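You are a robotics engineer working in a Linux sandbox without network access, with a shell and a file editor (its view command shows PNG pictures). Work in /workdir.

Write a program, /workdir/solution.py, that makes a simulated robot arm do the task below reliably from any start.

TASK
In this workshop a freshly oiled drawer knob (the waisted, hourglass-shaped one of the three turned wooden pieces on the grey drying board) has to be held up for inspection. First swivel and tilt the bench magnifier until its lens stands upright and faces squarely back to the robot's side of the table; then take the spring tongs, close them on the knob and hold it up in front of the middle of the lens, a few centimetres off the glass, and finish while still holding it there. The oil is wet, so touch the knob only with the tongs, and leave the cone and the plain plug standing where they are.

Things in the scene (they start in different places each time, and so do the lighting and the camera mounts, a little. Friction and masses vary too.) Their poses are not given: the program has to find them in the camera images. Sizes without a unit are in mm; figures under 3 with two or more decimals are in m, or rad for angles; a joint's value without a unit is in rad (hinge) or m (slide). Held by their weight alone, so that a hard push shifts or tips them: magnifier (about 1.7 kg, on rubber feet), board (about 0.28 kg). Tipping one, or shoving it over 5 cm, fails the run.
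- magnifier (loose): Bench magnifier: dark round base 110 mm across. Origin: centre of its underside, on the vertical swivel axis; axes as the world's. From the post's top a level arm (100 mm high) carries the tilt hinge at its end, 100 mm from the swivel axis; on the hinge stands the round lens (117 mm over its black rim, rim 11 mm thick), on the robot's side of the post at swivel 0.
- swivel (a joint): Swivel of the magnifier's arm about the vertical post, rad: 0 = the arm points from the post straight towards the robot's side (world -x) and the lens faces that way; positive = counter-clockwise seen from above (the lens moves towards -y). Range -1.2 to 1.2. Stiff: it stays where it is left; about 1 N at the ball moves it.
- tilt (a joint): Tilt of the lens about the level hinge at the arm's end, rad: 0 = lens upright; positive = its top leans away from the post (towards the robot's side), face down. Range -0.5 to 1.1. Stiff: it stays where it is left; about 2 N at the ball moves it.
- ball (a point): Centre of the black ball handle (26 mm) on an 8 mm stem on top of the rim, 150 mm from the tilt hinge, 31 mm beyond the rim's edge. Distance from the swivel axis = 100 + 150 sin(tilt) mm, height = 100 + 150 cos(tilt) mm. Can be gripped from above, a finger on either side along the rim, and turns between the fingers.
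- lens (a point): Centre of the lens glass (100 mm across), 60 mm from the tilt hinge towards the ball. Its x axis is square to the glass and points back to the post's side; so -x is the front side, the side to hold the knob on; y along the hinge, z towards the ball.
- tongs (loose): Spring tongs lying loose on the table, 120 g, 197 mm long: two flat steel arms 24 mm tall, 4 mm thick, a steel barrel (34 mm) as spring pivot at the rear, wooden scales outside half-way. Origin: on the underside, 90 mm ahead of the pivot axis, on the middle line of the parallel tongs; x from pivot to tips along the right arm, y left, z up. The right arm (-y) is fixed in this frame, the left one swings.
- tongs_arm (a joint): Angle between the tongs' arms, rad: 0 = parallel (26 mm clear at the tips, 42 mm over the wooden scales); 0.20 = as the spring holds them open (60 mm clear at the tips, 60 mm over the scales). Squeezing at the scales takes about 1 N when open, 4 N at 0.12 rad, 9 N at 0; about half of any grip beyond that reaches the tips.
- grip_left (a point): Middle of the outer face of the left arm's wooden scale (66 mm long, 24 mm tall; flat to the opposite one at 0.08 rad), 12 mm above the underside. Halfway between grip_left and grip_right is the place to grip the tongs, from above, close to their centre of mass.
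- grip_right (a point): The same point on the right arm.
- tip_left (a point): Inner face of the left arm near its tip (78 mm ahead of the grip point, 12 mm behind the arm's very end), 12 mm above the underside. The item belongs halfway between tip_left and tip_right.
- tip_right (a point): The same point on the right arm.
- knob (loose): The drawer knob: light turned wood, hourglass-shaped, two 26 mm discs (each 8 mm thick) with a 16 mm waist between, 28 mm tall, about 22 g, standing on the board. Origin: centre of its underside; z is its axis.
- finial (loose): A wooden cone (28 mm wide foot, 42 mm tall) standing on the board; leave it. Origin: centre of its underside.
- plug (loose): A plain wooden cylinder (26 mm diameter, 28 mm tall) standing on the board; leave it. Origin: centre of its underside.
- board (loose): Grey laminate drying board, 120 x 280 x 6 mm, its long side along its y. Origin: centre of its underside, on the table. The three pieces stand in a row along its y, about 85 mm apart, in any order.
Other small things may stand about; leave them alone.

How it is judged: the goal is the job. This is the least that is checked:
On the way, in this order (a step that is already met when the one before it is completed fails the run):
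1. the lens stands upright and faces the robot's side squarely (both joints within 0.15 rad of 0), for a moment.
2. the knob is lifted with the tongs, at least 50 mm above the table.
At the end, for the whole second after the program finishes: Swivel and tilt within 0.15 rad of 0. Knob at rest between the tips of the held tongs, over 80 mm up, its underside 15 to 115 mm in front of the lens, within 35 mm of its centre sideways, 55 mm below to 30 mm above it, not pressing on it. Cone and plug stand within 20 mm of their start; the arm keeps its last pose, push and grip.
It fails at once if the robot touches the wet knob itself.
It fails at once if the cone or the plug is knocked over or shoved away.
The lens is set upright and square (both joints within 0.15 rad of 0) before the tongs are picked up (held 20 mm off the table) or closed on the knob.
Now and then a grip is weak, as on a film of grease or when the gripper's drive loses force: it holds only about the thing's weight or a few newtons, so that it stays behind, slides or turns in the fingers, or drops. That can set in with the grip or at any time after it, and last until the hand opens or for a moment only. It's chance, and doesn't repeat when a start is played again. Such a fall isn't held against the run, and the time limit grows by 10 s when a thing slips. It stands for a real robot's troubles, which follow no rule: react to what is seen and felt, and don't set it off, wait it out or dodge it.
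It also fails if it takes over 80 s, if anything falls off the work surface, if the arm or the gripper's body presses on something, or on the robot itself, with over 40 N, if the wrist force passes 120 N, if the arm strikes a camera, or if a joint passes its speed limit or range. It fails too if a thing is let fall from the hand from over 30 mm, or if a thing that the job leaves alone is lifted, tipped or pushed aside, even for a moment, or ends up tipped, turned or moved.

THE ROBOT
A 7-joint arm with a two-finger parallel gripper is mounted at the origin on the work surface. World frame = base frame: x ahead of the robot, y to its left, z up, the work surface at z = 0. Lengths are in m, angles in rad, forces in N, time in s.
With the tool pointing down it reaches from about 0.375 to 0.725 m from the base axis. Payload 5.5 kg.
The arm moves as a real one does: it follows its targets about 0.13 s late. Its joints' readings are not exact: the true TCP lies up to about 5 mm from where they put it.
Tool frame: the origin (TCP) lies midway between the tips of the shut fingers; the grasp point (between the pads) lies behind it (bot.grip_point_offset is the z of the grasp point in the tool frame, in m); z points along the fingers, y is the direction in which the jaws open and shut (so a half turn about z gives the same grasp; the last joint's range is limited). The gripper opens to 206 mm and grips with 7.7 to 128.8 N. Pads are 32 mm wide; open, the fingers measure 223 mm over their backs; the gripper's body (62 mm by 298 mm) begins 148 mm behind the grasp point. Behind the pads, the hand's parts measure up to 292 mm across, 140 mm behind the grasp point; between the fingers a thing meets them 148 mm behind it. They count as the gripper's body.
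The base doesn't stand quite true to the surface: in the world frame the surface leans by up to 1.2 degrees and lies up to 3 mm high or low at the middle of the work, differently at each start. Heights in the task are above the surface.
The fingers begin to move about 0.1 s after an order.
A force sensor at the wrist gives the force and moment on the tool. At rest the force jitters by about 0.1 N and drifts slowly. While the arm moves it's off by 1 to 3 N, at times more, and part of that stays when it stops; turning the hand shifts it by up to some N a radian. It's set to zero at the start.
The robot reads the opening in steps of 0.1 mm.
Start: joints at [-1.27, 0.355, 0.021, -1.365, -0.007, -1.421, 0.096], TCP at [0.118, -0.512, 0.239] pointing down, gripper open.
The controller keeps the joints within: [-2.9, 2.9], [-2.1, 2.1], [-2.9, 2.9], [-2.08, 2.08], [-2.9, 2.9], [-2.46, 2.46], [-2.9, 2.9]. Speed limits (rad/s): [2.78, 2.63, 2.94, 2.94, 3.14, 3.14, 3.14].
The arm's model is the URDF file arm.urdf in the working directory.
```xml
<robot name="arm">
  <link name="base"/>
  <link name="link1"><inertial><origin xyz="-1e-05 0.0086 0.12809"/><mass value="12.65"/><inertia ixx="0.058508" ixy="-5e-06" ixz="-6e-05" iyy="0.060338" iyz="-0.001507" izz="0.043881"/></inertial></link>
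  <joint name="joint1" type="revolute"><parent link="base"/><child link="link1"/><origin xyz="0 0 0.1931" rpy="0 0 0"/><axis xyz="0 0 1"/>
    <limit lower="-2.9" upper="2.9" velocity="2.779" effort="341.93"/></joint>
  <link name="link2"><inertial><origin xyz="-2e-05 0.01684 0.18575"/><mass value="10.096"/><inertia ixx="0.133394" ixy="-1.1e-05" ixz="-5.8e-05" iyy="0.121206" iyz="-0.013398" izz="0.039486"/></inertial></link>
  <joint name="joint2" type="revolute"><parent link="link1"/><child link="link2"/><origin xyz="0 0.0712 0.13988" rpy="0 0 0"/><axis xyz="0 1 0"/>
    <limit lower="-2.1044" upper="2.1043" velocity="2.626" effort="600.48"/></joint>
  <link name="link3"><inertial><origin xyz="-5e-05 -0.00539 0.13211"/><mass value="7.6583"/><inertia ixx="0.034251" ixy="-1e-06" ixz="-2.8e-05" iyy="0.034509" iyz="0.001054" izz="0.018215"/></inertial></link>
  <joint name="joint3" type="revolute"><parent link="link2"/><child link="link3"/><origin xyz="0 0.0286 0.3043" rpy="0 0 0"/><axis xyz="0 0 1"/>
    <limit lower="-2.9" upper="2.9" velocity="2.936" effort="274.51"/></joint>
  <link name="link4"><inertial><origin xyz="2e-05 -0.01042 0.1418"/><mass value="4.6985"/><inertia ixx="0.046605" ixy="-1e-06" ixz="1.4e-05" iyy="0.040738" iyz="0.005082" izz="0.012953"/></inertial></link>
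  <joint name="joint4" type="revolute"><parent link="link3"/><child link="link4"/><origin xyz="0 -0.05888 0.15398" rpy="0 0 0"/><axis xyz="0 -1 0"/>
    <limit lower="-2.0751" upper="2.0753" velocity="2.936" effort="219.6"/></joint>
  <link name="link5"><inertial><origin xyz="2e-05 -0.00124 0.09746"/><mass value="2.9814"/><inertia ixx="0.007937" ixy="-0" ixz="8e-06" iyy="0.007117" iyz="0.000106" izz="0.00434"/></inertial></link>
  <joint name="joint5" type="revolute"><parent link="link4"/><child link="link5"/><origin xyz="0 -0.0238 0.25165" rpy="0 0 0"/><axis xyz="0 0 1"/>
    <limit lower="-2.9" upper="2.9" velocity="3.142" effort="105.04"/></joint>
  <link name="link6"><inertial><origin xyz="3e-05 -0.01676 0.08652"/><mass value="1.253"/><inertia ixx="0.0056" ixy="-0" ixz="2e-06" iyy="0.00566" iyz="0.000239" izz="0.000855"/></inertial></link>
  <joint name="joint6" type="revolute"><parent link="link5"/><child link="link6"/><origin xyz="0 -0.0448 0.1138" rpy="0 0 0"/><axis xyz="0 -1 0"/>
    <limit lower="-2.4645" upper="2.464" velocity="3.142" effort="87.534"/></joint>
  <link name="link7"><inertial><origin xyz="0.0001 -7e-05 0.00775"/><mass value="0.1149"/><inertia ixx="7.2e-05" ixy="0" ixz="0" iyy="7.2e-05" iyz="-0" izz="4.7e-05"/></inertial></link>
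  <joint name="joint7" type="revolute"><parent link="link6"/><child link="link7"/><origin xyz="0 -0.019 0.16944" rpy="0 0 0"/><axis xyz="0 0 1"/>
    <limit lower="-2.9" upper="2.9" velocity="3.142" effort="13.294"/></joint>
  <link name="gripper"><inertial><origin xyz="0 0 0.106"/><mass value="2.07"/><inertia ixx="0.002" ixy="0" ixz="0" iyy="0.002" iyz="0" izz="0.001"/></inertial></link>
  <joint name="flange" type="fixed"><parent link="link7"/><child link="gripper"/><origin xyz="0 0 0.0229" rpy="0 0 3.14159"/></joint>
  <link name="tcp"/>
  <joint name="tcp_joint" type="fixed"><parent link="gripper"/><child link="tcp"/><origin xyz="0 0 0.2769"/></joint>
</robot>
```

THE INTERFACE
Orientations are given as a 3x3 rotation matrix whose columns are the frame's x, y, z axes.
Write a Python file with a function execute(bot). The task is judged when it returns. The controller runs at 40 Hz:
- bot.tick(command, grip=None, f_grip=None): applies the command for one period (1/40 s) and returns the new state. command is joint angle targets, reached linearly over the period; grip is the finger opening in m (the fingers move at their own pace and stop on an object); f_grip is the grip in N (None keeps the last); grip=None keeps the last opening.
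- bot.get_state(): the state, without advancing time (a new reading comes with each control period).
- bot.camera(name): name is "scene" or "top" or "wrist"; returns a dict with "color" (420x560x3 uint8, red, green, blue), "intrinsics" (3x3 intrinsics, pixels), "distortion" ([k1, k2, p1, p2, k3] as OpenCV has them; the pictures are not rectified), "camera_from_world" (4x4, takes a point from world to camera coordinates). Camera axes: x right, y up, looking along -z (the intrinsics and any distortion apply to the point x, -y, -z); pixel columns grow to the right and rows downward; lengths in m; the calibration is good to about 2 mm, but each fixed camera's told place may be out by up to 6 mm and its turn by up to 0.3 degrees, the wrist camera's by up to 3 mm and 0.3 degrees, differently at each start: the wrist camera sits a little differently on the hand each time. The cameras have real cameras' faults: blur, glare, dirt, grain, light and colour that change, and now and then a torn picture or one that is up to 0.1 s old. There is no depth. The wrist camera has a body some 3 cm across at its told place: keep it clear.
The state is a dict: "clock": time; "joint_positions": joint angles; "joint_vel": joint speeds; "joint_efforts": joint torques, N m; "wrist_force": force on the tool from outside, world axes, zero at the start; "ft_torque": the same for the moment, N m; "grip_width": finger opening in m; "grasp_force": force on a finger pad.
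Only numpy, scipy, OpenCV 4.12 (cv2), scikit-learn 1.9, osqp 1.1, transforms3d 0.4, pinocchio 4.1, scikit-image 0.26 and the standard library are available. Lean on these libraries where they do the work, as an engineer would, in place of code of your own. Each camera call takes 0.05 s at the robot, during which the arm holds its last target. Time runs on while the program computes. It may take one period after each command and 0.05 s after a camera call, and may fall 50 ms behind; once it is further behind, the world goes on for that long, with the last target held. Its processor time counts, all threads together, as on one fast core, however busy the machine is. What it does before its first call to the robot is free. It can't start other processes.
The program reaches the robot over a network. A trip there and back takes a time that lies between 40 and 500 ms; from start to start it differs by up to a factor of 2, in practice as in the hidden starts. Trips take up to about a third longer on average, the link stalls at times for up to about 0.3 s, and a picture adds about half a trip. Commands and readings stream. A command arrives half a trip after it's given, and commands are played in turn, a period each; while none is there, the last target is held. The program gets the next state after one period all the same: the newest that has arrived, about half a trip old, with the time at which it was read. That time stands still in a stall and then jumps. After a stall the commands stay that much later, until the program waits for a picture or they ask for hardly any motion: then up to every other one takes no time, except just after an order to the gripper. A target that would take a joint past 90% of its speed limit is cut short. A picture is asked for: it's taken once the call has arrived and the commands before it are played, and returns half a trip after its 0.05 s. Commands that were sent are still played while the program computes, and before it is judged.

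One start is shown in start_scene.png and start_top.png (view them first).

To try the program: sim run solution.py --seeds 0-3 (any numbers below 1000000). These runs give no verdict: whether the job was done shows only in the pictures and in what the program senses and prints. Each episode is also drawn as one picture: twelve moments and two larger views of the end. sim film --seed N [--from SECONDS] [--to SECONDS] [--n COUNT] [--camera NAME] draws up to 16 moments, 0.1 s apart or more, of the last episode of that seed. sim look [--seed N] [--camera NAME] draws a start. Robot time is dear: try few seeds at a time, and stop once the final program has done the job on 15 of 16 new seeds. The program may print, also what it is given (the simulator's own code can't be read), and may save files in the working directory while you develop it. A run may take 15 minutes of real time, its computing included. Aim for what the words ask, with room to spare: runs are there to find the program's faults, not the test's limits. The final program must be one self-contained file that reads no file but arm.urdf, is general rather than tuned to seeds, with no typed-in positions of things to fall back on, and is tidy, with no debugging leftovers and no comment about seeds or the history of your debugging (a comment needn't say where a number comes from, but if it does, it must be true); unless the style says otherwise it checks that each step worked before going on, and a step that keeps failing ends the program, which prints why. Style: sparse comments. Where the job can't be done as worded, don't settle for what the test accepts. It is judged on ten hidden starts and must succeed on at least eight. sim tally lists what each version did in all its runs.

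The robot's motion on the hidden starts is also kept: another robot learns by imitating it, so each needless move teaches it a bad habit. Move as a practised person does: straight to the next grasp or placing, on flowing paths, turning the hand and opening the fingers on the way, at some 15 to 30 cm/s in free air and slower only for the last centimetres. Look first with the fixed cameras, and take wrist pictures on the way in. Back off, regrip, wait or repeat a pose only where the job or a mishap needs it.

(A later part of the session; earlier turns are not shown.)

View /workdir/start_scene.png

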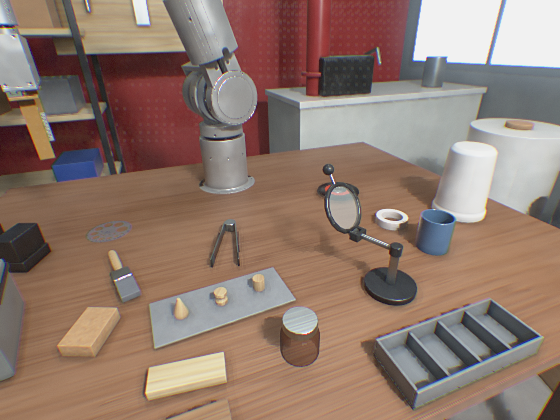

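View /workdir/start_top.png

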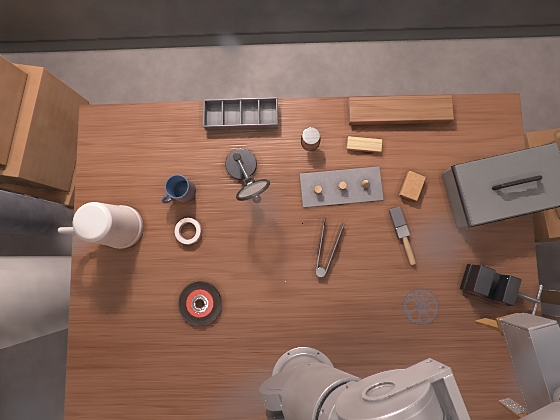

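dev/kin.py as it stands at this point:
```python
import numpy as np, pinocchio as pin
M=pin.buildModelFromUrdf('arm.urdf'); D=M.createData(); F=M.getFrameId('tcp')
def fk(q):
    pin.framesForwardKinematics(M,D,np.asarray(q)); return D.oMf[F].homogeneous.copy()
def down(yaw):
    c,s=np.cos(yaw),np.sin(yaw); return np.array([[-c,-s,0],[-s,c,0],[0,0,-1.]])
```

```bash
cd /workdir; cat > dev/part_vision.py <<'E'
"""Set the bench magnifier upright, then hold the oiled knob in front of it with the tongs."""
from collections import namedtuple
from itertools import permutations

import cv2
import numpy as np
import pinocchio as pin
from scipy.interpolate import BSpline
from scipy.ndimage import maximum_filter, uniform_filter1d

cv2.setNumThreads(1)

EX, EY, EZ = np.eye(3)
BOARD_TOP = 0.006
HINGE, BALL_REACH, LENS_REACH = 0.100, 0.150, 0.060
PIVOT_BACK, TIP_AHEAD, TONGS_HALF_HEIGHT, TONGS_OPEN = 0.090, 0.078, 0.012, 0.20
KNOB_RADIUS, KNOB_HALF_HEIGHT = 0.013, 0.014


class Failure(Exception):
    """A step that cannot be completed."""


def pose(x=0.0, y=0.0, z=0.0, roll=0.0, pitch=0.0, yaw=0.0):
    T = np.eye(4)
    T[:3, :3] = pin.rpy.rpyToMatrix(float(roll), float(pitch), float(yaw))
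    T[:3, 3] = x, y, z
    return T


def apply(T, points):
    return np.asarray(points) @ T[:3, :3].T + T[:3, 3]


def unit(v):
    return v / (np.linalg.norm(v, axis=-1, keepdims=True) + 1e-12)


def wrap(angle):
    return (angle + np.pi) % (2 * np.pi) - np.pi


def circle(n, u=EX, v=EY):
    """Radial and tangential unit vectors at n places round a circle."""
    a = (np.arange(n)[:, None] + 0.5) * 2 * np.pi / n
    return np.cos(a) * u + np.sin(a) * v, np.cos(a) * v - np.sin(a) * u


def lens_frame(x, y, swivel, tilt):
    """Origin on the tilt hinge, z towards the ball, -x the front of the lens."""
    return pose(x, y, HINGE, yaw=swivel) @ pose(-HINGE, pitch=-tilt)


# ---------------------------------------------------------------- pictures

class View:
    """An undistorted picture with the colour channels that make each thing stand out."""

    def __init__(self, name, shot, hand=None, opening=0.0):
        self.name = name
        self.K = np.asarray(shot["intrinsics"], float)
        self.told = np.diag([1.0, -1, -1, 1]) @ shot["camera_from_world"]
        size = shot["color"].shape[1::-1]
        maps = cv2.initUndistortRectifyMap(self.K, np.asarray(shot["distortion"]), None, self.K, size, cv2.CV_32FC1)
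        rgb = cv2.remap(shot["color"].astype(np.float32), *maps, cv2.INTER_LINEAR, borderMode=cv2.BORDER_REPLICATE)
        rgb = cv2.GaussianBlur(rgb, (0, 0), 0.6)
        self.valid = np.zeros(size[::-1], np.float32)
        self.valid[5:-5, 5:-5] = 1
        if name == "wrist":
            self._mask_hand(hand, opening)
        spots = np.stack(np.meshgrid(np.linspace(0.3, 0.8, 40), np.linspace(-0.4, 0.4, 60), [0.0]), -1).reshape(1, -1, 3)
        uv = self.project(apply(self.told, spots))
        table = np.median(sample(rgb, uv)[sample(self.valid, uv) > 0.99], axis=0) + 1
        r, g, b = cv2.split(rgb / table[0])
        self.channels = {"dark": -r,
                         "grey": 0.7 * b + 0.3 * g - r * float((0.7 * table[2] + 0.3 * table[1]) / table[0]),
                         "wood": r - b,
                         "light": g}

    def _mask_hand(self, hand, opening):
        to_camera = self.told @ hand
        for side in (-1, 1):
            corners = [(x * half, side * (opening / 2 + y), z) for x in (-1, 1)
                       for half, thick, z in ((0.019, 0.012, 0.002), (0.022, 0.016, -0.15)) for y in (-0.002, thick)]
            hull = cv2.convexHull(self.project(apply(to_camera, corners)).astype(np.int32))
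            cv2.fillConvexPoly(self.valid, hull, 0)
        self.valid[int(self.project(apply(to_camera, (0.027, 0, -0.15)))[1]):] = 0

    def project(self, p):
        return p[..., :2] / np.maximum(p[..., 2:], 1e-3) * self.K[[0, 1], [0, 1]] + self.K[:2, 2]


def sample(image, uv):
    flat = np.ascontiguousarray(uv.reshape(len(uv), -1, 2), np.float32)
    return cv2.remap(image, flat, None, cv2.INTER_LINEAR).reshape(uv.shape[:-1] + image.shape[2:])


# ---------------------------------------------------------------- outlines
# A trace is a set of points on a step edge (`out` points off the thing) or on a stripe (`half` wide each way).
# Outlines are given in the part's own frame, as seen from `eye`.

Trace = namedtuple("Trace", "channel points along out half", defaults=(None, None))


def cylinder(channel, eye, radius, low, high, n):
    out, along = circle(n)
    z = np.where(out @ eye > radius, *((low, high) if eye[2] > high else (high, low)))
    return Trace(channel, radius * out + z[:, None] * EZ, along, out)


def flanks(channel, eye, radii, heights):
    out = np.repeat(unit(np.cross(EZ, eye)) * [[1], [-1]], len(heights), axis=0)
    radii, heights = np.tile(radii, 2)[:, None], np.tile(heights, 2)[:, None]
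    points = radii * out + heights * EZ
    return points, out


def base_outline(eye, close):
    return [cylinder("dark", eye, 0.055, 0.002, 0.014, 32)]


def lens_outline(eye, close):
    out, along = circle(36, EY, EZ)
    rim = Trace("dark", 0.053 * out + LENS_REACH * EZ, along, half=np.full(36, 0.0055))
    sight = unit(eye - BALL_REACH * EZ)
    u = unit(np.cross(sight, EY))
    out, along = circle(16, u, np.cross(sight, u))
    return [rim, Trace("dark", 0.013 * out + BALL_REACH * EZ, along, out)]


def board_outline(eye, close):
    traces = []
    for out, along, reach, length, n in ((EX, EY, 0.06, 0.13, 16), (EY, EX, 0.14, 0.05, 10)):
        for side in (-1, 1):
            points = side * reach * out + np.linspace(-length, length, n)[:, None] * along + BOARD_TOP * EZ
            traces.append(Trace("grey", points, np.tile(along, (n, 1)), np.tile(side * out, (n, 1))))
    return traces


def plug_outline(eye, close, channel="wood"):
    return [cylinder(channel, eye, KNOB_RADIUS, -KNOB_HALF_HEIGHT, KNOB_HALF_HEIGHT, 24)]


def cone_outline(eye, close):
    out, along = circle(24)
    apex = 0.028 * EZ
    foot = 0.014 * out - KNOB_HALF_HEIGHT * EZ
    lit = np.einsum("ij,ij->i", 3 * out + EZ, eye - foot) > 0
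    traces = [Trace("wood", foot[lit], along[lit], out[lit])]
    for i in np.flatnonzero(lit != np.roll(lit, 1)):
        points = foot[i] + np.linspace(0.2, 0.8, 5)[:, None] * (apex - foot[i])
        traces.append(Trace("wood", points, np.tile(unit(apex - foot[i]), (5, 1)), np.tile(3 * out[i] + EZ, (5, 1))))
    return traces


def arm_outline(side):
    """One arm of the tongs, in a frame on the pivot at half height."""
    def outline(eye, close):
        def stripe(channel, start, stop, n, z, half_height):
            points = np.linspace(start, stop, n)[:, None] * EX + (0, side * 0.015, z)
            across = np.abs(unit(np.cross(EX, points - eye)))
            return Trace(channel, points, np.tile(EX, (n, 1)), half=across @ (0, 0.002, half_height))

        if not close:
            return [stripe("dark", 0.03, 0.172, 16, 0, TONGS_HALF_HEIGHT),
                    Trace("dark", np.array([[0.18, side * 0.015, z] for z in (-0.009, -0.006)]),
                          np.tile(EY, (2, 1)), np.tile(EX, (2, 1)))]
        end = np.array([[0.18, side * y, TONGS_HALF_HEIGHT] for y in (0.0125, 0.0135, 0.0145, 0.0155)])
        return [stripe("grey", 0.03, 0.15, 25, TONGS_HALF_HEIGHT, 0),
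                stripe("dark", 0.16, 0.176, 4, 0, TONGS_HALF_HEIGHT),
                Trace("dark", end, np.tile(EY, (4, 1)), np.tile(EX, (4, 1)))]
    return outline


def barrel_outline(eye, close):
    out, along = circle(16)
    return [Trace("grey", 0.017 * out + TONGS_HALF_HEIGHT * EZ, along, out)]


def tongs_part(side):
    return lambda p: pose(*p[:6]) @ pose(-PIVOT_BACK, yaw=side * p[6] / 2)


# Each thing is a list of rigid parts: (frame on the table from the thing's parameters, outline).
THINGS = {
    "magnifier": [(lambda p: pose(p[0], p[1]), base_outline), (lambda p: lens_frame(*p), lens_outline)],
    "board": [(lambda p: pose(p[0], p[1], yaw=p[2]), board_outline)],
    "tongs": [(tongs_part(1), arm_outline(1)), (tongs_part(-1), arm_outline(-1)), (tongs_part(0), barrel_outline)],
    "knob": [(lambda p: pose(*p), plug_outline)],
    "plug": [(lambda p: pose(*p), plug_outline)],
    "cone": [(lambda p: pose(*p), cone_outline)],
}

Edges = namedtuple("Edges", "view thing frame points normal offset found")


# ---------------------------------------------------------------- estimation

class Scene:
    """Iterated Kalman estimate of the table plane, the cameras' errors and the things' poses on the table."""

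    def __init__(self):
        sizes = {"table": 3, "top": 6, "scene": 6, "wrist": 6,
                 "magnifier": 4, "board": 3, "tongs": 7, "knob": 6, "plug": 3, "cone": 3}
        ends = np.cumsum(list(sizes.values()))
        self.index = {name: np.arange(end - n, end) for (name, n), end in zip(sizes.items(), ends)}
        self.x = np.zeros(ends[-1])
        self.P = np.eye(ends[-1])
        self.place("table", 0, (0.002, 0.012, 0.012))
        for camera in ("top", "scene", "wrist"):
            self.place(camera, 0, [0.003] * 6)
        self.to_arm = np.eye(4)

    def __getitem__(self, name):
        return self.x[self.index[name]]

    def place(self, name, values, spread):
        i = self.index[name]
        self.x[i] = values
        self.P[i, :] = self.P[:, i] = 0
        self.P[i, i] = np.square(spread) + 1e-10

    def loosen(self, name, spread):
        i = self.index[name]
        self.P[i, i] += np.square(spread)

    @staticmethod
    def table_frame(p):
        return pose(0.55, 0, p[0], p[1], p[2]) @ pose(-0.55)

    def camera_from_table(self, view):
        return pose(*self[view.name]) @ view.told @ self.table_frame(self["table"])

    def pixels(self, view, points):
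        return view.project(apply(self.camera_from_table(view), points))

    def fit(self, views, things, reach=8):
        """Align the things' outlines with the pictures; returns each thing's share of matched outline."""
        prior, information = self.x.copy(), np.linalg.inv(self.P)
        for slack, softness in ((reach, 2.0), (2, 1.0), (0, 0.6)):
            edges = [e for view in views for thing in things for e in self._match(view, thing, slack)]
            if not edges:
                return dict.fromkeys(things, 0.0)
            for step in range(3):
                H, gradient = information.copy(), information @ (prior - self.x)
                for e in edges:
                    miss, J, i = self._linearise(e)
                    weight = e.found / (1 + (miss / (softness * (3 - step))) ** 2) * min(1, 12 / len(miss)) / 0.5 ** 2
                    H[np.ix_(i, i)] += J.T @ (weight[:, None] * J)
                    gradient[i] += J.T @ (weight * miss)
                self.x += np.linalg.solve(H, gradient)
        self.P = np.linalg.inv(H)
        for view in views:
            if view.name == "wrist":
                self.to_arm = np.linalg.inv(view.told) @ self.camera_from_table(view)
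        self.edges = edges
        hits = {thing: [[]] for thing in things}
        for e in edges:
            hits[e.thing].append(e.found & (np.abs(self._linearise(e)[0]) < 1.0))
        return {thing: np.concatenate(h).sum() / max(np.concatenate(h).size, 12) for thing, h in hits.items()}

    def _match(self, view, thing, slack):
        """Search across the outline for the thing's edges, after the common shift that suits them best."""
        steps = np.arange(-slack * 1.5 - 3, slack * 1.5 + 3.1, 0.5)
        parts = []
        for frame, outline in THINGS[thing]:
            T = self.camera_from_table(view) @ frame(self[thing])
            traces = [t for t in outline(np.linalg.inv(T)[:3, 3], view.name == "wrist") if len(t.points)]
            part = [np.concatenate(c) for c in zip(*(self._responses(view, T, t, steps) for t in traces))]
            if len(part[0]) >= 4:
                parts.append((frame, *part))
        if not parts:
            return []
        normals, responses = (np.concatenate([p[k] for p in parts]) for k in (3, 4))
        typical = max(np.median(responses.max(axis=1)), 0.02)
        shifts = np.mgrid[-slack:slack + 1, -slack:slack + 1].reshape(2, -1).T
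        columns = np.rint((shifts @ normals.T - steps[0]) * 2).astype(int)
        votes = np.clip(responses, 0, typical)[np.arange(len(normals)), columns].mean(axis=1)
        shift = shifts[np.argmax(votes * (1 - 0.1 * (shifts ** 2).sum(axis=1) / (slack + 1) ** 2))]
        edges = []
        for frame, points, uv, normal, response in parts:
            nearness = np.exp(-0.5 * ((steps - (normal @ shift)[:, None]) / (3.0 if slack else 2.0)) ** 2)
            middle = response[:, 1:-1]
            peaks = np.where((middle >= response[:, :-2]) & (middle >= response[:, 2:]), middle * nearness[:, 1:-1], 0)
            k = peaks.argmax(axis=1) + 1
            a, b, c = (response[np.arange(len(k)), k + d] for d in (-1, 0, 1))
            step = steps[k] + 0.5 * np.clip(0.5 * (c - a) / np.maximum(2 * b - a - c, 1e-6), -1, 1)
            found = (peaks.max(axis=1) > 0) & (b > max(0.025, 0.2 * typical))
            edges.append(Edges(view, thing, frame, points, normal, (uv * normal).sum(axis=1) + step, found))
        return edges

    @staticmethod
    def _responses(view, T, trace, steps):
        p = apply(T, trace.points)
        uv = view.project(p)
        along = unit(view.project(apply(T, trace.points + 0.001 * trace.along)) - uv)
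        normal = along[:, ::-1] * (1, -1)
        grid = uv[:, None, None] + steps[:, None, None] * normal[:, None, None] + [[-1], [0], [1]] * along[:, None, None]
        if trace.half is None:
            outward = ((view.project(apply(T, trace.points + 0.001 * trace.out)) - uv) * normal).sum(axis=1)
            sides = [(np.where(outward < 0, -1.0, 1.0), np.zeros(len(uv)))]
        else:
            half = np.maximum(trace.half * view.K[0, 0] / p[:, 2], 1.0)
            sides = [(np.full(len(uv), s), s * half) for s in (-1.0, 1.0)]
        image, drops = view.channels[trace.channel], []
        for sign, at in sides:
            inside, outside = (sample(image, grid + ((at + d * sign)[:, None] * normal)[:, None, None]) for d in (-1, 1))
            drops.append((inside - outside).mean(axis=2))
        response = 0.5 * (np.mean(drops, axis=0) + np.min(drops, axis=0))
        response *= sample(view.valid, grid[:, :, 1])
        seen = sample(view.valid, uv[:, None])[:, 0] > 0.99
        return trace.points[seen], uv[seen], normal[seen], response[seen]

    def _linearise(self, e):
        def varied(function, p):
            return np.array([function(p)] + [function(p + 1e-5 * d) for d in np.eye(len(p))])

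        camera = varied(lambda p: pose(*p), self[e.view.name]) @ e.view.told
        table, part = varied(self.table_frame, self["table"]), varied(e.frame, self[e.thing])
        chain = np.concatenate([camera @ table[0] @ part[0], camera[0] @ table[1:] @ part[0], camera[0] @ table[0] @ part[1:]])
        uv = e.view.project(e.points @ chain[:, :3, :3].transpose(0, 2, 1) + chain[:, None, :3, 3])
        offset = (uv * e.normal).sum(axis=2)
        index = np.concatenate([self.index[name] for name in (e.view.name, "table", e.thing)])
        return e.offset - offset[0], (offset[1:] - offset[0]).T / 1e-5, index


# ---------------------------------------------------------------- search

CELL = 0.004
WORK_AREA = np.stack(np.meshgrid(np.arange(0.24, 0.90, CELL), np.arange(-0.5, 0.5, CELL), indexing="ij"), -1)


def plan_view(scene, view, channel, height):
    """The channel laid out on the work area at one height, and where it is seen."""
    uv = scene.pixels(view, np.dstack([WORK_AREA, np.full(WORK_AREA.shape[:2], height)]))
    seen = sample(view.valid, uv) > 0.99
    return np.where(seen, sample(view.channels[channel], uv), -1.0 if channel == "dark" else 0.0).astype(np.float32), seen


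def stencil(radius, yaw=0.0):
    """Cell coordinates in a frame turned by yaw."""
    n = int(radius / CELL)
    x, y = np.mgrid[-n:n + 1, -n:n + 1] * CELL
    return x * np.cos(yaw) + y * np.sin(yaw), y * np.cos(yaw) - x * np.sin(yaw)


def contrast(layer, inside, outside):
    return cv2.filter2D(layer, -1, (inside / inside.sum() - outside / outside.sum()).astype(np.float32))


def best_cells(score, count):
    cells = np.argwhere(score == maximum_filter(score, 11))
    return [tuple(c) for c in cells[np.argsort(-score[tuple(cells.T)])[:count]]]


def search_lens(scene, views, x, y):
    """The swivel and tilt whose rim and ball fall on the darkest lines, with their score."""
    angles = np.stack(np.meshgrid(np.arange(-1.2, 1.21, 0.06), np.arange(-0.5, 1.11, 0.06)), -1).reshape(-1, 2)
    ring = circle(16, EY, EZ)[0]
    on = np.vstack([0.053 * ring + LENS_REACH * EZ, np.tile(BALL_REACH * EZ, (4, 1))])
    off = np.vstack([0.070 * ring + LENS_REACH * EZ, 0.024 * circle(4)[0] + BALL_REACH * EZ])
    frames = np.array([lens_frame(x, y, *a) for a in angles])
    points = np.vstack([on, off]) @ frames[:, :3, :3].transpose(0, 2, 1) + frames[:, None, :3, 3]
    score = 0
    for view in views:
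        uv = scene.pixels(view, points)
        dark, seen = (np.split(sample(image, uv), 2, axis=1) for image in (view.channels["dark"], view.valid))
        score = score + (np.clip(dark[0] - dark[1], -0.3, 0.3) * seen[0] * seen[1]).mean(axis=1)
    return score.max(), angles[score.argmax()]


def search_magnifier(scene, views):
    r = np.hypot(*stencil(0.08))
    score = sum(contrast(np.clip(plan_view(scene, v, "dark", 0.01)[0], -0.9, -0.5), r < 0.052, (r > 0.06) & (r < 0.075))
                for v in views)
    options = [(score[c], WORK_AREA[c], *search_lens(scene, views, *WORK_AREA[c])) for c in best_cells(score, 3)]
    _, place, _, angles = max(options, key=lambda o: o[0] + 2 * o[2])
    scene.place("magnifier", [*place, *angles], (0.01, 0.01, 0.1, 0.1))


def search_board(scene, views):
    layer = sum(np.clip(plan_view(scene, v, "grey", BOARD_TOP)[0], 0.03, 0.2) for v in views)
    yaws, scores = np.arange(-np.pi / 2, np.pi / 2, 0.08), []
    for yaw in yaws:
        x, y = stencil(0.18, yaw)
        beyond = np.maximum(np.abs(x) - 0.06, np.abs(y) - 0.14)
        scores.append(contrast(layer, (beyond < 0) & (beyond > -0.03), (beyond > 0) & (beyond < 0.02)))
    k, *cell = np.unravel_index(np.argmax(scores), np.shape(scores))
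    scene.place("board", [*WORK_AREA[tuple(cell)], yaws[k]], (0.01, 0.01, 0.1))


def search_tongs(scene, views):
    lines, barrel = 0, 0
    r = np.hypot(*stencil(0.036))
    for view in views:
        dark, seen = plan_view(scene, view, "dark", TONGS_HALF_HEIGHT)
        lines = lines + np.clip(cv2.morphologyEx(dark, cv2.MORPH_TOPHAT, np.ones((9, 9), np.uint8)), 0, 0.35) * seen
        grey = np.clip(plan_view(scene, view, "grey", 2 * TONGS_HALF_HEIGHT)[0], 0, 0.3)
        barrel = barrel + contrast(grey, r < 0.016, (r > 0.022) & (r < 0.034))
    yaws, scores = np.arange(-np.pi, np.pi, 0.07), []
    cells = np.array(best_cells(barrel, 40))
    length = np.linspace(0.03, 0.175, 20)[:, None]
    for side in (-1, 1):
        heading = yaws[:, None, None] + side * TONGS_OPEN / 2
        along = np.concatenate([np.cos(heading), np.sin(heading)], axis=2)
        across = along[..., ::-1] * (-side, side)
        on, inner, outer = (sample(lines, (cells[:, None, None] + (length * along + d * across) / CELL)[..., ::-1])
                            for d in (0.015, -0.003, 0.035))
        scores.append((on - np.maximum(inner, outer)).mean(axis=2))
    score = np.minimum(*scores) + 0.3 * barrel[tuple(cells.T)][:, None]
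    i, k = np.unravel_index(score.argmax(), score.shape)
    x, y = WORK_AREA[tuple(cells[i])] + PIVOT_BACK * np.array([np.cos(yaws[k]), np.sin(yaws[k])])
    scene.place("tongs", (x, y, TONGS_HALF_HEIGHT, 0, 0, yaws[k], TONGS_OPEN), (0.01, 0.01, 0, 0, 0, 0.1, 0.003))


def search_pieces(scene, top, side):
    """Find the three pieces on the board from above and tell them apart from the side."""
    x, y, yaw = scene["board"]
    local = apply(np.linalg.inv(pose(x, y, yaw=yaw)), np.dstack([WORK_AREA, np.zeros(WORK_AREA.shape[:2])]))
    r = np.hypot(*stencil(0.028))
    height = BOARD_TOP + KNOB_HALF_HEIGHT
    score = sum(contrast(plan_view(scene, v, "wood", height)[0], r < 0.013, r > 0.02) for v in (top, side))
    spots = []
    for slot in (-0.085, 0, 0.085):
        near = (np.abs(local[..., 0]) < 0.035) & (np.abs(local[..., 1] - slot) < 0.03)
        spots.append(WORK_AREA[np.unravel_index(np.where(near, score, -9).argmax(), score.shape)])
    cues = np.array([piece_cues(scene, side, np.append(spot, height)) for spot in spots])
    cone = cues[:, 0].argmin()
    plug, knob = sorted(set(range(3)) - {cone}, key=lambda i: cues[i, 1])
    scene.place("cone", [*spots[cone], height], (0.005, 0.005, 0))
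    scene.place("plug", [*spots[plug], height], (0.005, 0.005, 0))
    scene.place("knob", [*spots[knob], height, 0, 0, 0], (0.005, 0.005, 0, 0, 0, 0))
    return cues[[cone, plug, knob]]


def piece_cues(scene, view, centre):
    """How broad the piece's shoulders are, and how strongly its front is banded by a waist."""
    eye = np.linalg.inv(scene.camera_from_table(view))[:3, 3]
    front = unit((eye - centre) * (1, 1, 0))
    across = np.cross(EZ, front)
    shoulders = centre + KNOB_HALF_HEIGHT * EZ + np.array([s * across - d * front for s in (-0.009, 0.009) for d in (0, 0.005)])
    wood = sample(view.channels["wood"], scene.pixels(view, np.array([shoulders]))).mean()
    a = np.linspace(-0.7, 0.7, 7)[:, None]
    face = centre + KNOB_RADIUS * (np.cos(a) * front + np.sin(a) * across) + np.linspace(-0.013, 0.009, 23)[:, None, None] * EZ
    profile = sample(view.channels["light"], scene.pixels(view, face)).mean(axis=1)
    bump = profile - np.maximum(np.minimum.accumulate(profile), np.minimum.accumulate(profile[::-1])[::-1])
    return wood, bump.max() / profile.mean()
E
cat > dev/off.py <<'E'
import sys,time,pickle,glob; sys.path.insert(0,'dev')
from part_vision import *
from kin import fk
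np.set_printoptions(precision=4,suppress=True,linewidth=170)
def mk(c): return View(c['name'],c,fk(c['state']['joint_positions']),c['state']['grip_width'])
def draw(sc,v,c,k=3):
    im=cv2.undistort(c['color'],c['intrinsics'],c['distortion'])
    im=(im*(0.6+0.4*v.valid[...,None])).astype(np.uint8)
    im=cv2.resize(im,None,fx=k,fy=k,interpolation=cv2.INTER_CUBIC)
    for e in sc.edges:
        if e.view is not v: continue
        uv=sc.pixels(v,apply(e.frame(sc[e.thing]),e.points)); m=sc._linearise(e)[0]
        for p,mm,f in zip(uv,m,e.found):
            cv2.circle(im,tuple(np.rint(((p+.5)*k-.5)*4).astype(int)),6,(0,255,0) if f and abs(mm)<1 else (255,0,0),-1,cv2.LINE_AA,2)
    return im[...,::-1]
r2=lambda q:{k:round(float(v),2) for k,v in q.items()}
if __name__=='__main__':
  for n,f in enumerate(sorted(glob.glob('data/c_*'))):
    d=pickle.load(open(f,'rb')); t=[time.process_time()]; T=lambda:t.append(time.process_time())
    sc=Scene(); vs=[mk(d[0]),mk(d[1])];T()
    search_magnifier(sc,vs);T();search_board(sc,vs);T();search_tongs(sc,vs);T()
    c0=sc['magnifier'],sc['board'],sc['tongs'][[0,1,5]]
    q=sc.fit(vs,['magnifier','board','tongs'],4);T(); E=sc.edges
    cues=search_pieces(sc,*vs);T()
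    q.update(sc.fit(vs,['knob','plug','cone'],2));T(); sc.edges+=E
    print(n,np.diff(t).round(2),r2(q),cues.T.round(2).tolist()); print('  coarse',*c0)
    pr=lambda:print('  ',sc['magnifier'],sc['board'],sc['tongs'][[0,1,5,6]],sc['knob'][:2],sc['table'],sc['wrist'])
    pr()
    ims=[draw(sc,vs[0],d[0])[330:900,570:1260],draw(sc,vs[1],d[1])[450:1020,390:1380]]
    w=mk(d[2]); print('  ',r2(sc.fit([w],['magnifier','board','knob','plug','cone'],12)));pr(); i2=draw(sc,w,d[2],2)[:640,280:]
    sc.loosen('wrist',[.001]*3+[.002]*3)
    w=mk(d[3]); print('  ',r2(sc.fit([w],['tongs','board'],12)));pr(); i3=draw(sc,w,d[3],2)[:640,200:1040]
    print('   z at tongs',apply(sc.to_arm,[.46,-.12,0]))
    w=mk(d[6]); sc.loosen('wrist',[.001]*3+[.002]*3);print('  ',r2(sc.fit([w],['board','knob','plug','cone'],12)));pr()
    print('   z at tongs',apply(sc.to_arm,[.46,-.12,0]))
    cv2.imwrite(f'data/o{n}.png',np.vstack([np.hstack(ims),np.hstack([i2,i3])]))
E
OMP_NUM_THREADS=1 python3 dev/off.py
```

```text
0 [0.24 0.18 0.65 0.07 0.15 0.06 0.07] {'magnifier': 0.89, 'board': 0.97, 'tongs': 0.73, 'knob': 0.81, 'plug': 0.75, 'cone': 0.9} [[0.09000000357627869, 0.3799999952316284, 0.3700000047683716], [0.0, 0.0, 0.25999999046325684]]
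  coarse [0.72  0.196 0.42  0.7  ] [ 0.664  -0.116   0.0292] [ 0.4492 -0.0598 -0.1316]
   [0.726  0.1914 0.4029 0.7175] [ 0.6677 -0.1178  0.0073] [ 0.4474 -0.0591 -0.1029  0.2025] [ 0.6578 -0.1167] [0.0016 0.0132 0.0014] [0. 0. 0. 0. 0. 0.]
   {'magnifier': 0.7, 'board': 1.0, 'knob': 1.0, 'plug': 0.96, 'cone': 0.59}
   [0.7256 0.1915 0.405  0.7246] [ 0.6682 -0.1179  0.01  ] [ 0.4482 -0.0601 -0.1003  0.2024] [ 0.6593 -0.1173] [0.002  0.0146 0.0015] [ 0.0022 -0.0001 -0.0007  0.0034  0.0006 -0.0053]
   {'tongs': 0.86, 'board': 0.76}
   [0.7277 0.1923 0.409  0.72  ] [ 0.6706 -0.1173  0.0127] [ 0.4486 -0.0576 -0.0942  0.2014] [ 0.6617 -0.1165] [ 0.002   0.0117 -0.0013] [ 0.0001  0.0037 -0.0022  0.0058 -0.0017 -0.0004]
   z at tongs [ 0.4589 -0.1194  0.003 ]
   {'board': 0.77, 'knob': 0.92, 'plug': 1.0, 'cone': 0.73}
   [0.728  0.1923 0.4085 0.7201] [ 0.6705 -0.1179  0.0125] [ 0.4485 -0.0578 -0.0942  0.2022] [ 0.6619 -0.1169] [ 0.0015  0.0123 -0.0019] [ 0.0007  0.0038 -0.0019  0.0076  0.0012 -0.001 ]
   z at tongs [ 0.4591 -0.1212  0.0014]
1 [0.04 0.15 0.9  0.1  0.17 0.07 0.07] {'magnifier': 0.9, 'board': 0.88, 'tongs': 0.85, 'knob': 0.71, 'plug': 0.71, 'cone': 0.85} [[0.12999999523162842, 0.5199999809265137, 0.4399999976158142], [0.0, 0.0, 0.3100000023841858]]
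  coarse [0.72  0.244 0.48  0.52 ] [ 0.664  -0.16    0.1092] [ 0.446  -0.1632  0.0084]
   [0.7256 0.2425 0.492  0.518 ] [ 0.668  -0.159   0.0651] [ 0.4467 -0.1634 -0.0021  0.1998] [ 0.6723 -0.2463] [-0.0002  0.0114 -0.0121] [0. 0. 0. 0. 0. 0.]
   {'magnifier': 0.74, 'board': 1.0, 'knob': 0.92, 'plug': 1.0, 'cone': 0.72}
   [0.7257 0.2428 0.4917 0.5233] [ 0.6687 -0.1592  0.0651] [ 0.4475 -0.1641 -0.0011  0.1998] [ 0.6734 -0.2466] [-0.0001  0.0128 -0.0121] [ 0.0027 -0.0004 -0.0009  0.0027  0.0005 -0.0024]
   {'tongs': 0.85, 'board': 1.0}
   [0.7267 0.2432 0.4914 0.5212] [ 0.6696 -0.159   0.0632] [ 0.4465 -0.1635  0.0065  0.2007] [ 0.6741 -0.2463] [-0.0005  0.0136 -0.0139] [ 0.0019  0.0004 -0.0011  0.0018 -0.0002 -0.0025]
   z at tongs [ 0.4606 -0.1218 -0.0024]
   {'board': 1.0, 'knob': 0.85, 'plug': 0.88, 'cone': 0.67}
   [0.7271 0.2431 0.49   0.5196] [ 0.6694 -0.1598  0.0627] [ 0.4464 -0.164   0.006   0.2009] [ 0.6743 -0.2469] [-0.001   0.0148 -0.0142] [ 0.0011  0.0011 -0.0019  0.0035  0.0003 -0.0023]
   z at tongs [ 0.4605 -0.1213 -0.0023]
2 [0.04 0.23 1.   0.1  0.18 0.08 0.11] {'magnifier': 0.9, 'board': 0.97, 'tongs': 0.86, 'knob': 0.79, 'plug': 0.92, 'cone': 0.86} [[0.09000000357627869, 0.3799999952316284, 0.4000000059604645], [0.009999999776482582, 0.0, 0.23999999463558197]]
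  coarse [0.732 0.236 0.54  0.4  ] [ 0.652  -0.132  -0.0508] [ 0.4543 -0.1584  0.2884]
   [0.7347 0.2344 0.5147 0.4094] [ 0.6537 -0.1321 -0.0904] [ 0.4512 -0.1576  0.2624  0.1999] [ 0.661  -0.0465] [-0.0016  0.016  -0.0064] [0. 0. 0. 0. 0. 0.]
   {'magnifier': 0.73, 'board': 1.0, 'knob': 0.71, 'plug': 0.79, 'cone': 0.78}
   [0.7351 0.2357 0.5174 0.4185] [ 0.6546 -0.1323 -0.0912] [ 0.4523 -0.1582  0.2641  0.2   ] [ 0.6621 -0.0464] [-0.0024  0.0173 -0.0049] [ 0.0028 -0.0024  0.0006  0.003   0.0005 -0.0039]
   {'tongs': 0.84, 'board': 1.0}
   [0.7348 0.2353 0.5159 0.4193] [ 0.6543 -0.1324 -0.0926] [ 0.4517 -0.1593  0.2524  0.203 ] [ 0.6619 -0.0467] [-0.0025  0.0179 -0.0043] [ 0.0035 -0.0033 -0.0001  0.002  -0.0004 -0.0044]
   z at tongs [ 0.4641 -0.1233 -0.0058]
   {'board': 1.0, 'knob': 0.79, 'plug': 0.62, 'cone': 0.67}
   [0.7352 0.2351 0.5163 0.417 ] [ 0.6542 -0.1332 -0.0935] [ 0.4515 -0.1599  0.2514  0.2033] [ 0.6622 -0.0466] [-0.0029  0.0185 -0.0052] [ 0.0015 -0.0025 -0.0002  0.0039  0.0019 -0.0045]
   z at tongs [ 0.4638 -0.1225 -0.0064]
3 [0.03 0.2  0.68 0.07 0.12 0.05 0.04] {'magnifier': 0.92, 'board': 0.87, 'tongs': 0.8, 'knob': 0.81, 'plug': 0.77, 'cone': 0.81} [[0.10999999940395355, 0.4699999988079071, 0.44999998807907104], [0.0, 0.0, 0.27000001072883606]]
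  coarse [0.704 0.188 0.66  0.46 ] [ 0.656  -0.128   0.0292] [ 0.4377 -0.117   0.0784]
   [0.7054 0.1897 0.648  0.4319] [ 0.6571 -0.126   0.0532] [ 0.4384 -0.1141  0.0554  0.2019] [ 0.655  -0.0398] [-0.0012 -0.003  -0.0247] [0. 0. 0. 0. 0. 0.]
   {'magnifier': 0.74, 'board': 0.98, 'knob': 0.75, 'plug': 1.0, 'cone': 0.77}
   [0.7053 0.1901 0.645  0.4396] [ 0.6569 -0.126   0.0501] [ 0.4383 -0.1147  0.0564  0.2019] [ 0.6552 -0.0398] [-0.0016  0.0008 -0.0231] [ 0.0022  0.0002 -0.0002  0.0023 -0.0011 -0.0026]
   {'tongs': 0.81, 'board': 1.0}
   [0.7054 0.1904 0.6447 0.4386] [ 0.6571 -0.126   0.0478] [ 0.4367 -0.1146  0.0585  0.2017] [ 0.6552 -0.0397] [-0.0022  0.0017 -0.0246] [ 0.0025  0.0001  0.      0.0015 -0.0015 -0.002 ]
   z at tongs [ 0.4605 -0.122  -0.0048]
   {'board': 1.0, 'knob': 0.75, 'plug': 0.54, 'cone': 0.6}
   [0.7056 0.1904 0.6443 0.4374] [ 0.6569 -0.1262  0.0479] [ 0.4365 -0.1148  0.0585  0.2021] [ 0.6555 -0.0394] [-0.0027  0.0023 -0.0251] [ 0.0024  0.0007 -0.0002  0.003  -0.0007 -0.0019]
   z at tongs [ 0.4604 -0.1223 -0.0052]
4 [0.04 0.2  0.8  0.12 0.17 0.05 0.06] {'magnifier': 0.89, 'board': 0.95, 'tongs': 0.88, 'knob': 0.75, 'plug': 0.83, 'cone': 0.75} [[0.07999999821186066, 0.3700000047683716, 0.3799999952316284], [0.0, 0.0, 0.2199999988079071]]
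  coarse [0.732 0.212 0.42  0.64 ] [ 0.644  -0.104   0.1092] [ 0.4418 -0.1495 -0.0616]
   [0.738  0.2118 0.4306 0.6314] [ 0.6517 -0.1027  0.0752] [ 0.4462 -0.1462 -0.0064  0.2013] [ 0.6562 -0.099 ] [-0.     -0.0031  0.0069] [0. 0. 0. 0. 0. 0.]
   {'magnifier': 0.71, 'board': 1.0, 'knob': 0.71, 'plug': 1.0, 'cone': 1.0}
   [0.738  0.2126 0.4344 0.6398] [ 0.6527 -0.1032  0.0766] [ 0.4475 -0.1472 -0.0043  0.2013] [ 0.6579 -0.0997] [-0.0004 -0.0028  0.0084] [ 0.003  -0.0023  0.0002  0.0022  0.0018 -0.0053]
   {'tongs': 0.89, 'board': 1.0}
   [0.7388 0.2124 0.4352 0.6385] [ 0.6537 -0.1033  0.0766] [ 0.4472 -0.1472 -0.0042  0.2028] [ 0.6588 -0.0998] [-0.0006 -0.0031  0.007 ] [ 0.002  -0.002  -0.0006  0.0021  0.0008 -0.0038]
   z at tongs [ 0.4629 -0.1223  0.0005]
   {'board': 1.0, 'knob': 0.92, 'plug': 0.71, 'cone': 0.52}
   [0.7393 0.2124 0.4336 0.6368] [ 0.6538 -0.1042  0.0756] [ 0.4472 -0.1477 -0.0048  0.2031] [ 0.6592 -0.1001] [-0.0012 -0.0019  0.0064] [ 0.0014 -0.0006 -0.0013  0.0042  0.0012 -0.0047]
   z at tongs [ 0.4623 -0.1221  0.0003]
5 [0.03 0.15 0.66 0.08 0.12 0.06 0.06] {'magnifier': 0.88, 'board': 0.98, 'tongs': 0.7, 'knob': 0.94, 'plug': 0.88, 'cone': 0.77} [[0.11999999731779099, 0.33000001311302185, 0.44999998807907104], [0.0, 0.0, 0.18000000715255737]]
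  coarse [0.72  0.192 0.54  0.76 ] [ 0.66   -0.112   0.0292] [ 0.4298 -0.0895 -0.0616]
   [0.7209 0.1975 0.552  0.7867] [ 0.6598 -0.1125  0.0422] [ 0.4326 -0.0889  0.0132  0.2   ] [ 0.6556 -0.203 ] [-0.0001  0.0018  0.0073] [0. 0. 0. 0. 0. 0.]
   {'magnifier': 0.74, 'board': 1.0, 'knob': 0.88, 'plug': 0.75, 'cone': 0.57}
   [0.7217 0.1981 0.5571 0.791 ] [ 0.6607 -0.1123  0.0414] [ 0.4338 -0.0892  0.0137  0.2   ] [ 0.6569 -0.2032] [0.0005 0.0023 0.0075] [ 0.0034 -0.0014 -0.0032  0.0022  0.     -0.0013]
   {'tongs': 0.65, 'board': 0.73}
   [0.7241 0.1995 0.5642 0.7867] [ 0.6634 -0.1111  0.0448] [ 0.4356 -0.0856  0.0244  0.1978] [ 0.6599 -0.2012] [ 0.001  -0.0018  0.0048] [ 0.0002  0.0036 -0.0037  0.0055 -0.0015  0.006 ]
   z at tongs [ 0.459  -0.1197  0.0055]
   {'board': 1.0, 'knob': 0.71, 'plug': 0.62, 'cone': 0.75}
   [0.7242 0.1995 0.5653 0.7864] [ 0.6632 -0.1116  0.0452] [ 0.4351 -0.0856  0.0247  0.1992] [ 0.6599 -0.2017] [ 0.0005 -0.0017  0.0037] [ 0.0013  0.0032 -0.0012  0.0069  0.0029  0.0068]
   z at tongs [ 0.4594 -0.1218  0.0019]
6 [0.04 0.2  0.78 0.11 0.17 0.07 0.09] {'magnifier': 0.92, 'board': 0.9, 'tongs': 0.85, 'knob': 0.79, 'plug': 0.75, 'cone': 0.94} [[0.10000000149011612, 0.44999998807907104, 0.4000000059604645], [0.0, 0.0, 0.09000000357627869]]
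  coarse [0.712 0.196 0.48  0.64 ] [ 0.668  -0.144  -0.0508] [ 0.4583 -0.0304  0.2884]
   [0.7135 0.1969 0.4482 0.6244] [ 0.6672 -0.1443 -0.0425] [ 0.4537 -0.0277  0.298   0.2021] [ 0.6699 -0.1456] [-0.001   0.0111 -0.0109] [0. 0. 0. 0. 0. 0.]
   {'magnifier': 0.74, 'board': 0.83, 'knob': 0.71, 'plug': 0.62, 'cone': 0.68}
   [0.7133 0.1961 0.4459 0.6337] [ 0.6665 -0.1454 -0.0434] [ 0.4532 -0.0292  0.2986  0.202 ] [ 0.6698 -0.1469] [-0.0012  0.0115 -0.0097] [ 0.0028  0.0018 -0.0001 -0.0004  0.0021 -0.0006]
   {'tongs': 0.85, 'board': 1.0}
   [0.7126 0.1961 0.4447 0.6352] [ 0.6658 -0.1456 -0.0449] [ 0.4525 -0.0297  0.2972  0.2015] [ 0.6691 -0.1471] [-0.0015  0.0126 -0.0096] [ 0.0037  0.0007  0.0007 -0.001   0.0025 -0.0004]
   z at tongs [ 0.4588 -0.1247 -0.0043]
   {'board': 1.0, 'knob': 0.79, 'plug': 0.62, 'cone': 0.57}
   [0.7127 0.1961 0.4451 0.6338] [ 0.6657 -0.1457 -0.0449] [ 0.4524 -0.0298  0.2972  0.2021] [ 0.6691 -0.147 ] [-0.0019  0.0126 -0.0103] [0.0031 0.0017 0.0009 0.0009 0.0042 0.0003]
   z at tongs [ 0.4584 -0.1246 -0.005 ]
7 [0.02 0.14 0.68 0.09 0.14 0.06 0.05] {'magnifier': 0.89, 'board': 0.97, 'tongs': 0.23, 'knob': 0.9, 'plug': 0.96, 'cone': 0.85} [[0.009999999776482582, 0.3100000023841858, 0.3400000035762787], [0.0, 0.0, 0.30000001192092896]]
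  coarse [0.716 0.256 0.78  0.58 ] [ 0.652  -0.096   0.0292] [ 0.6606 -0.0345 -0.8316]
   [0.7193 0.2514 0.7803 0.5248] [ 0.6505 -0.0984  0.0117] [ 0.6639 -0.0436 -0.835   0.1996] [ 0.6426 -0.1825] [-0.0023  0.003   0.0132] [0. 0. 0. 0. 0. 0.]
   {'magnifier': 0.82, 'board': 1.0, 'knob': 0.88, 'plug': 0.92, 'cone': 0.88}
   [0.7193 0.2511 0.7821 0.5289] [ 0.6518 -0.0991  0.0125] [ 0.665  -0.0446 -0.833   0.1995] [ 0.6438 -0.1835] [-0.0025  0.0019  0.0128] [ 0.0035 -0.0008  0.0004  0.0025  0.0031 -0.0029]
   {'tongs': 0.17, 'board': 1.0}
   [0.7202 0.2497 0.7829 0.5276] [ 0.6531 -0.0999  0.0121] [ 0.6666 -0.0466 -0.8192  0.1997] [ 0.645  -0.1844] [-0.002   0.0011  0.0119] [ 0.0021 -0.0014 -0.0012  0.0034  0.001  -0.0035]
   z at tongs [ 0.4629 -0.1224 -0.0004]
   {'board': 1.0, 'knob': 0.92, 'plug': 0.88, 'cone': 0.28}
   [0.7208 0.2498 0.7833 0.5249] [ 0.6534 -0.1006  0.0125] [ 0.6672 -0.0469 -0.8153  0.1999] [ 0.6452 -0.1845] [-0.0024  0.0017  0.0105] [ 0.0008  0.0002 -0.0017  0.0055  0.0022 -0.0026]
   z at tongs [ 0.462  -0.1217 -0.0007]
```

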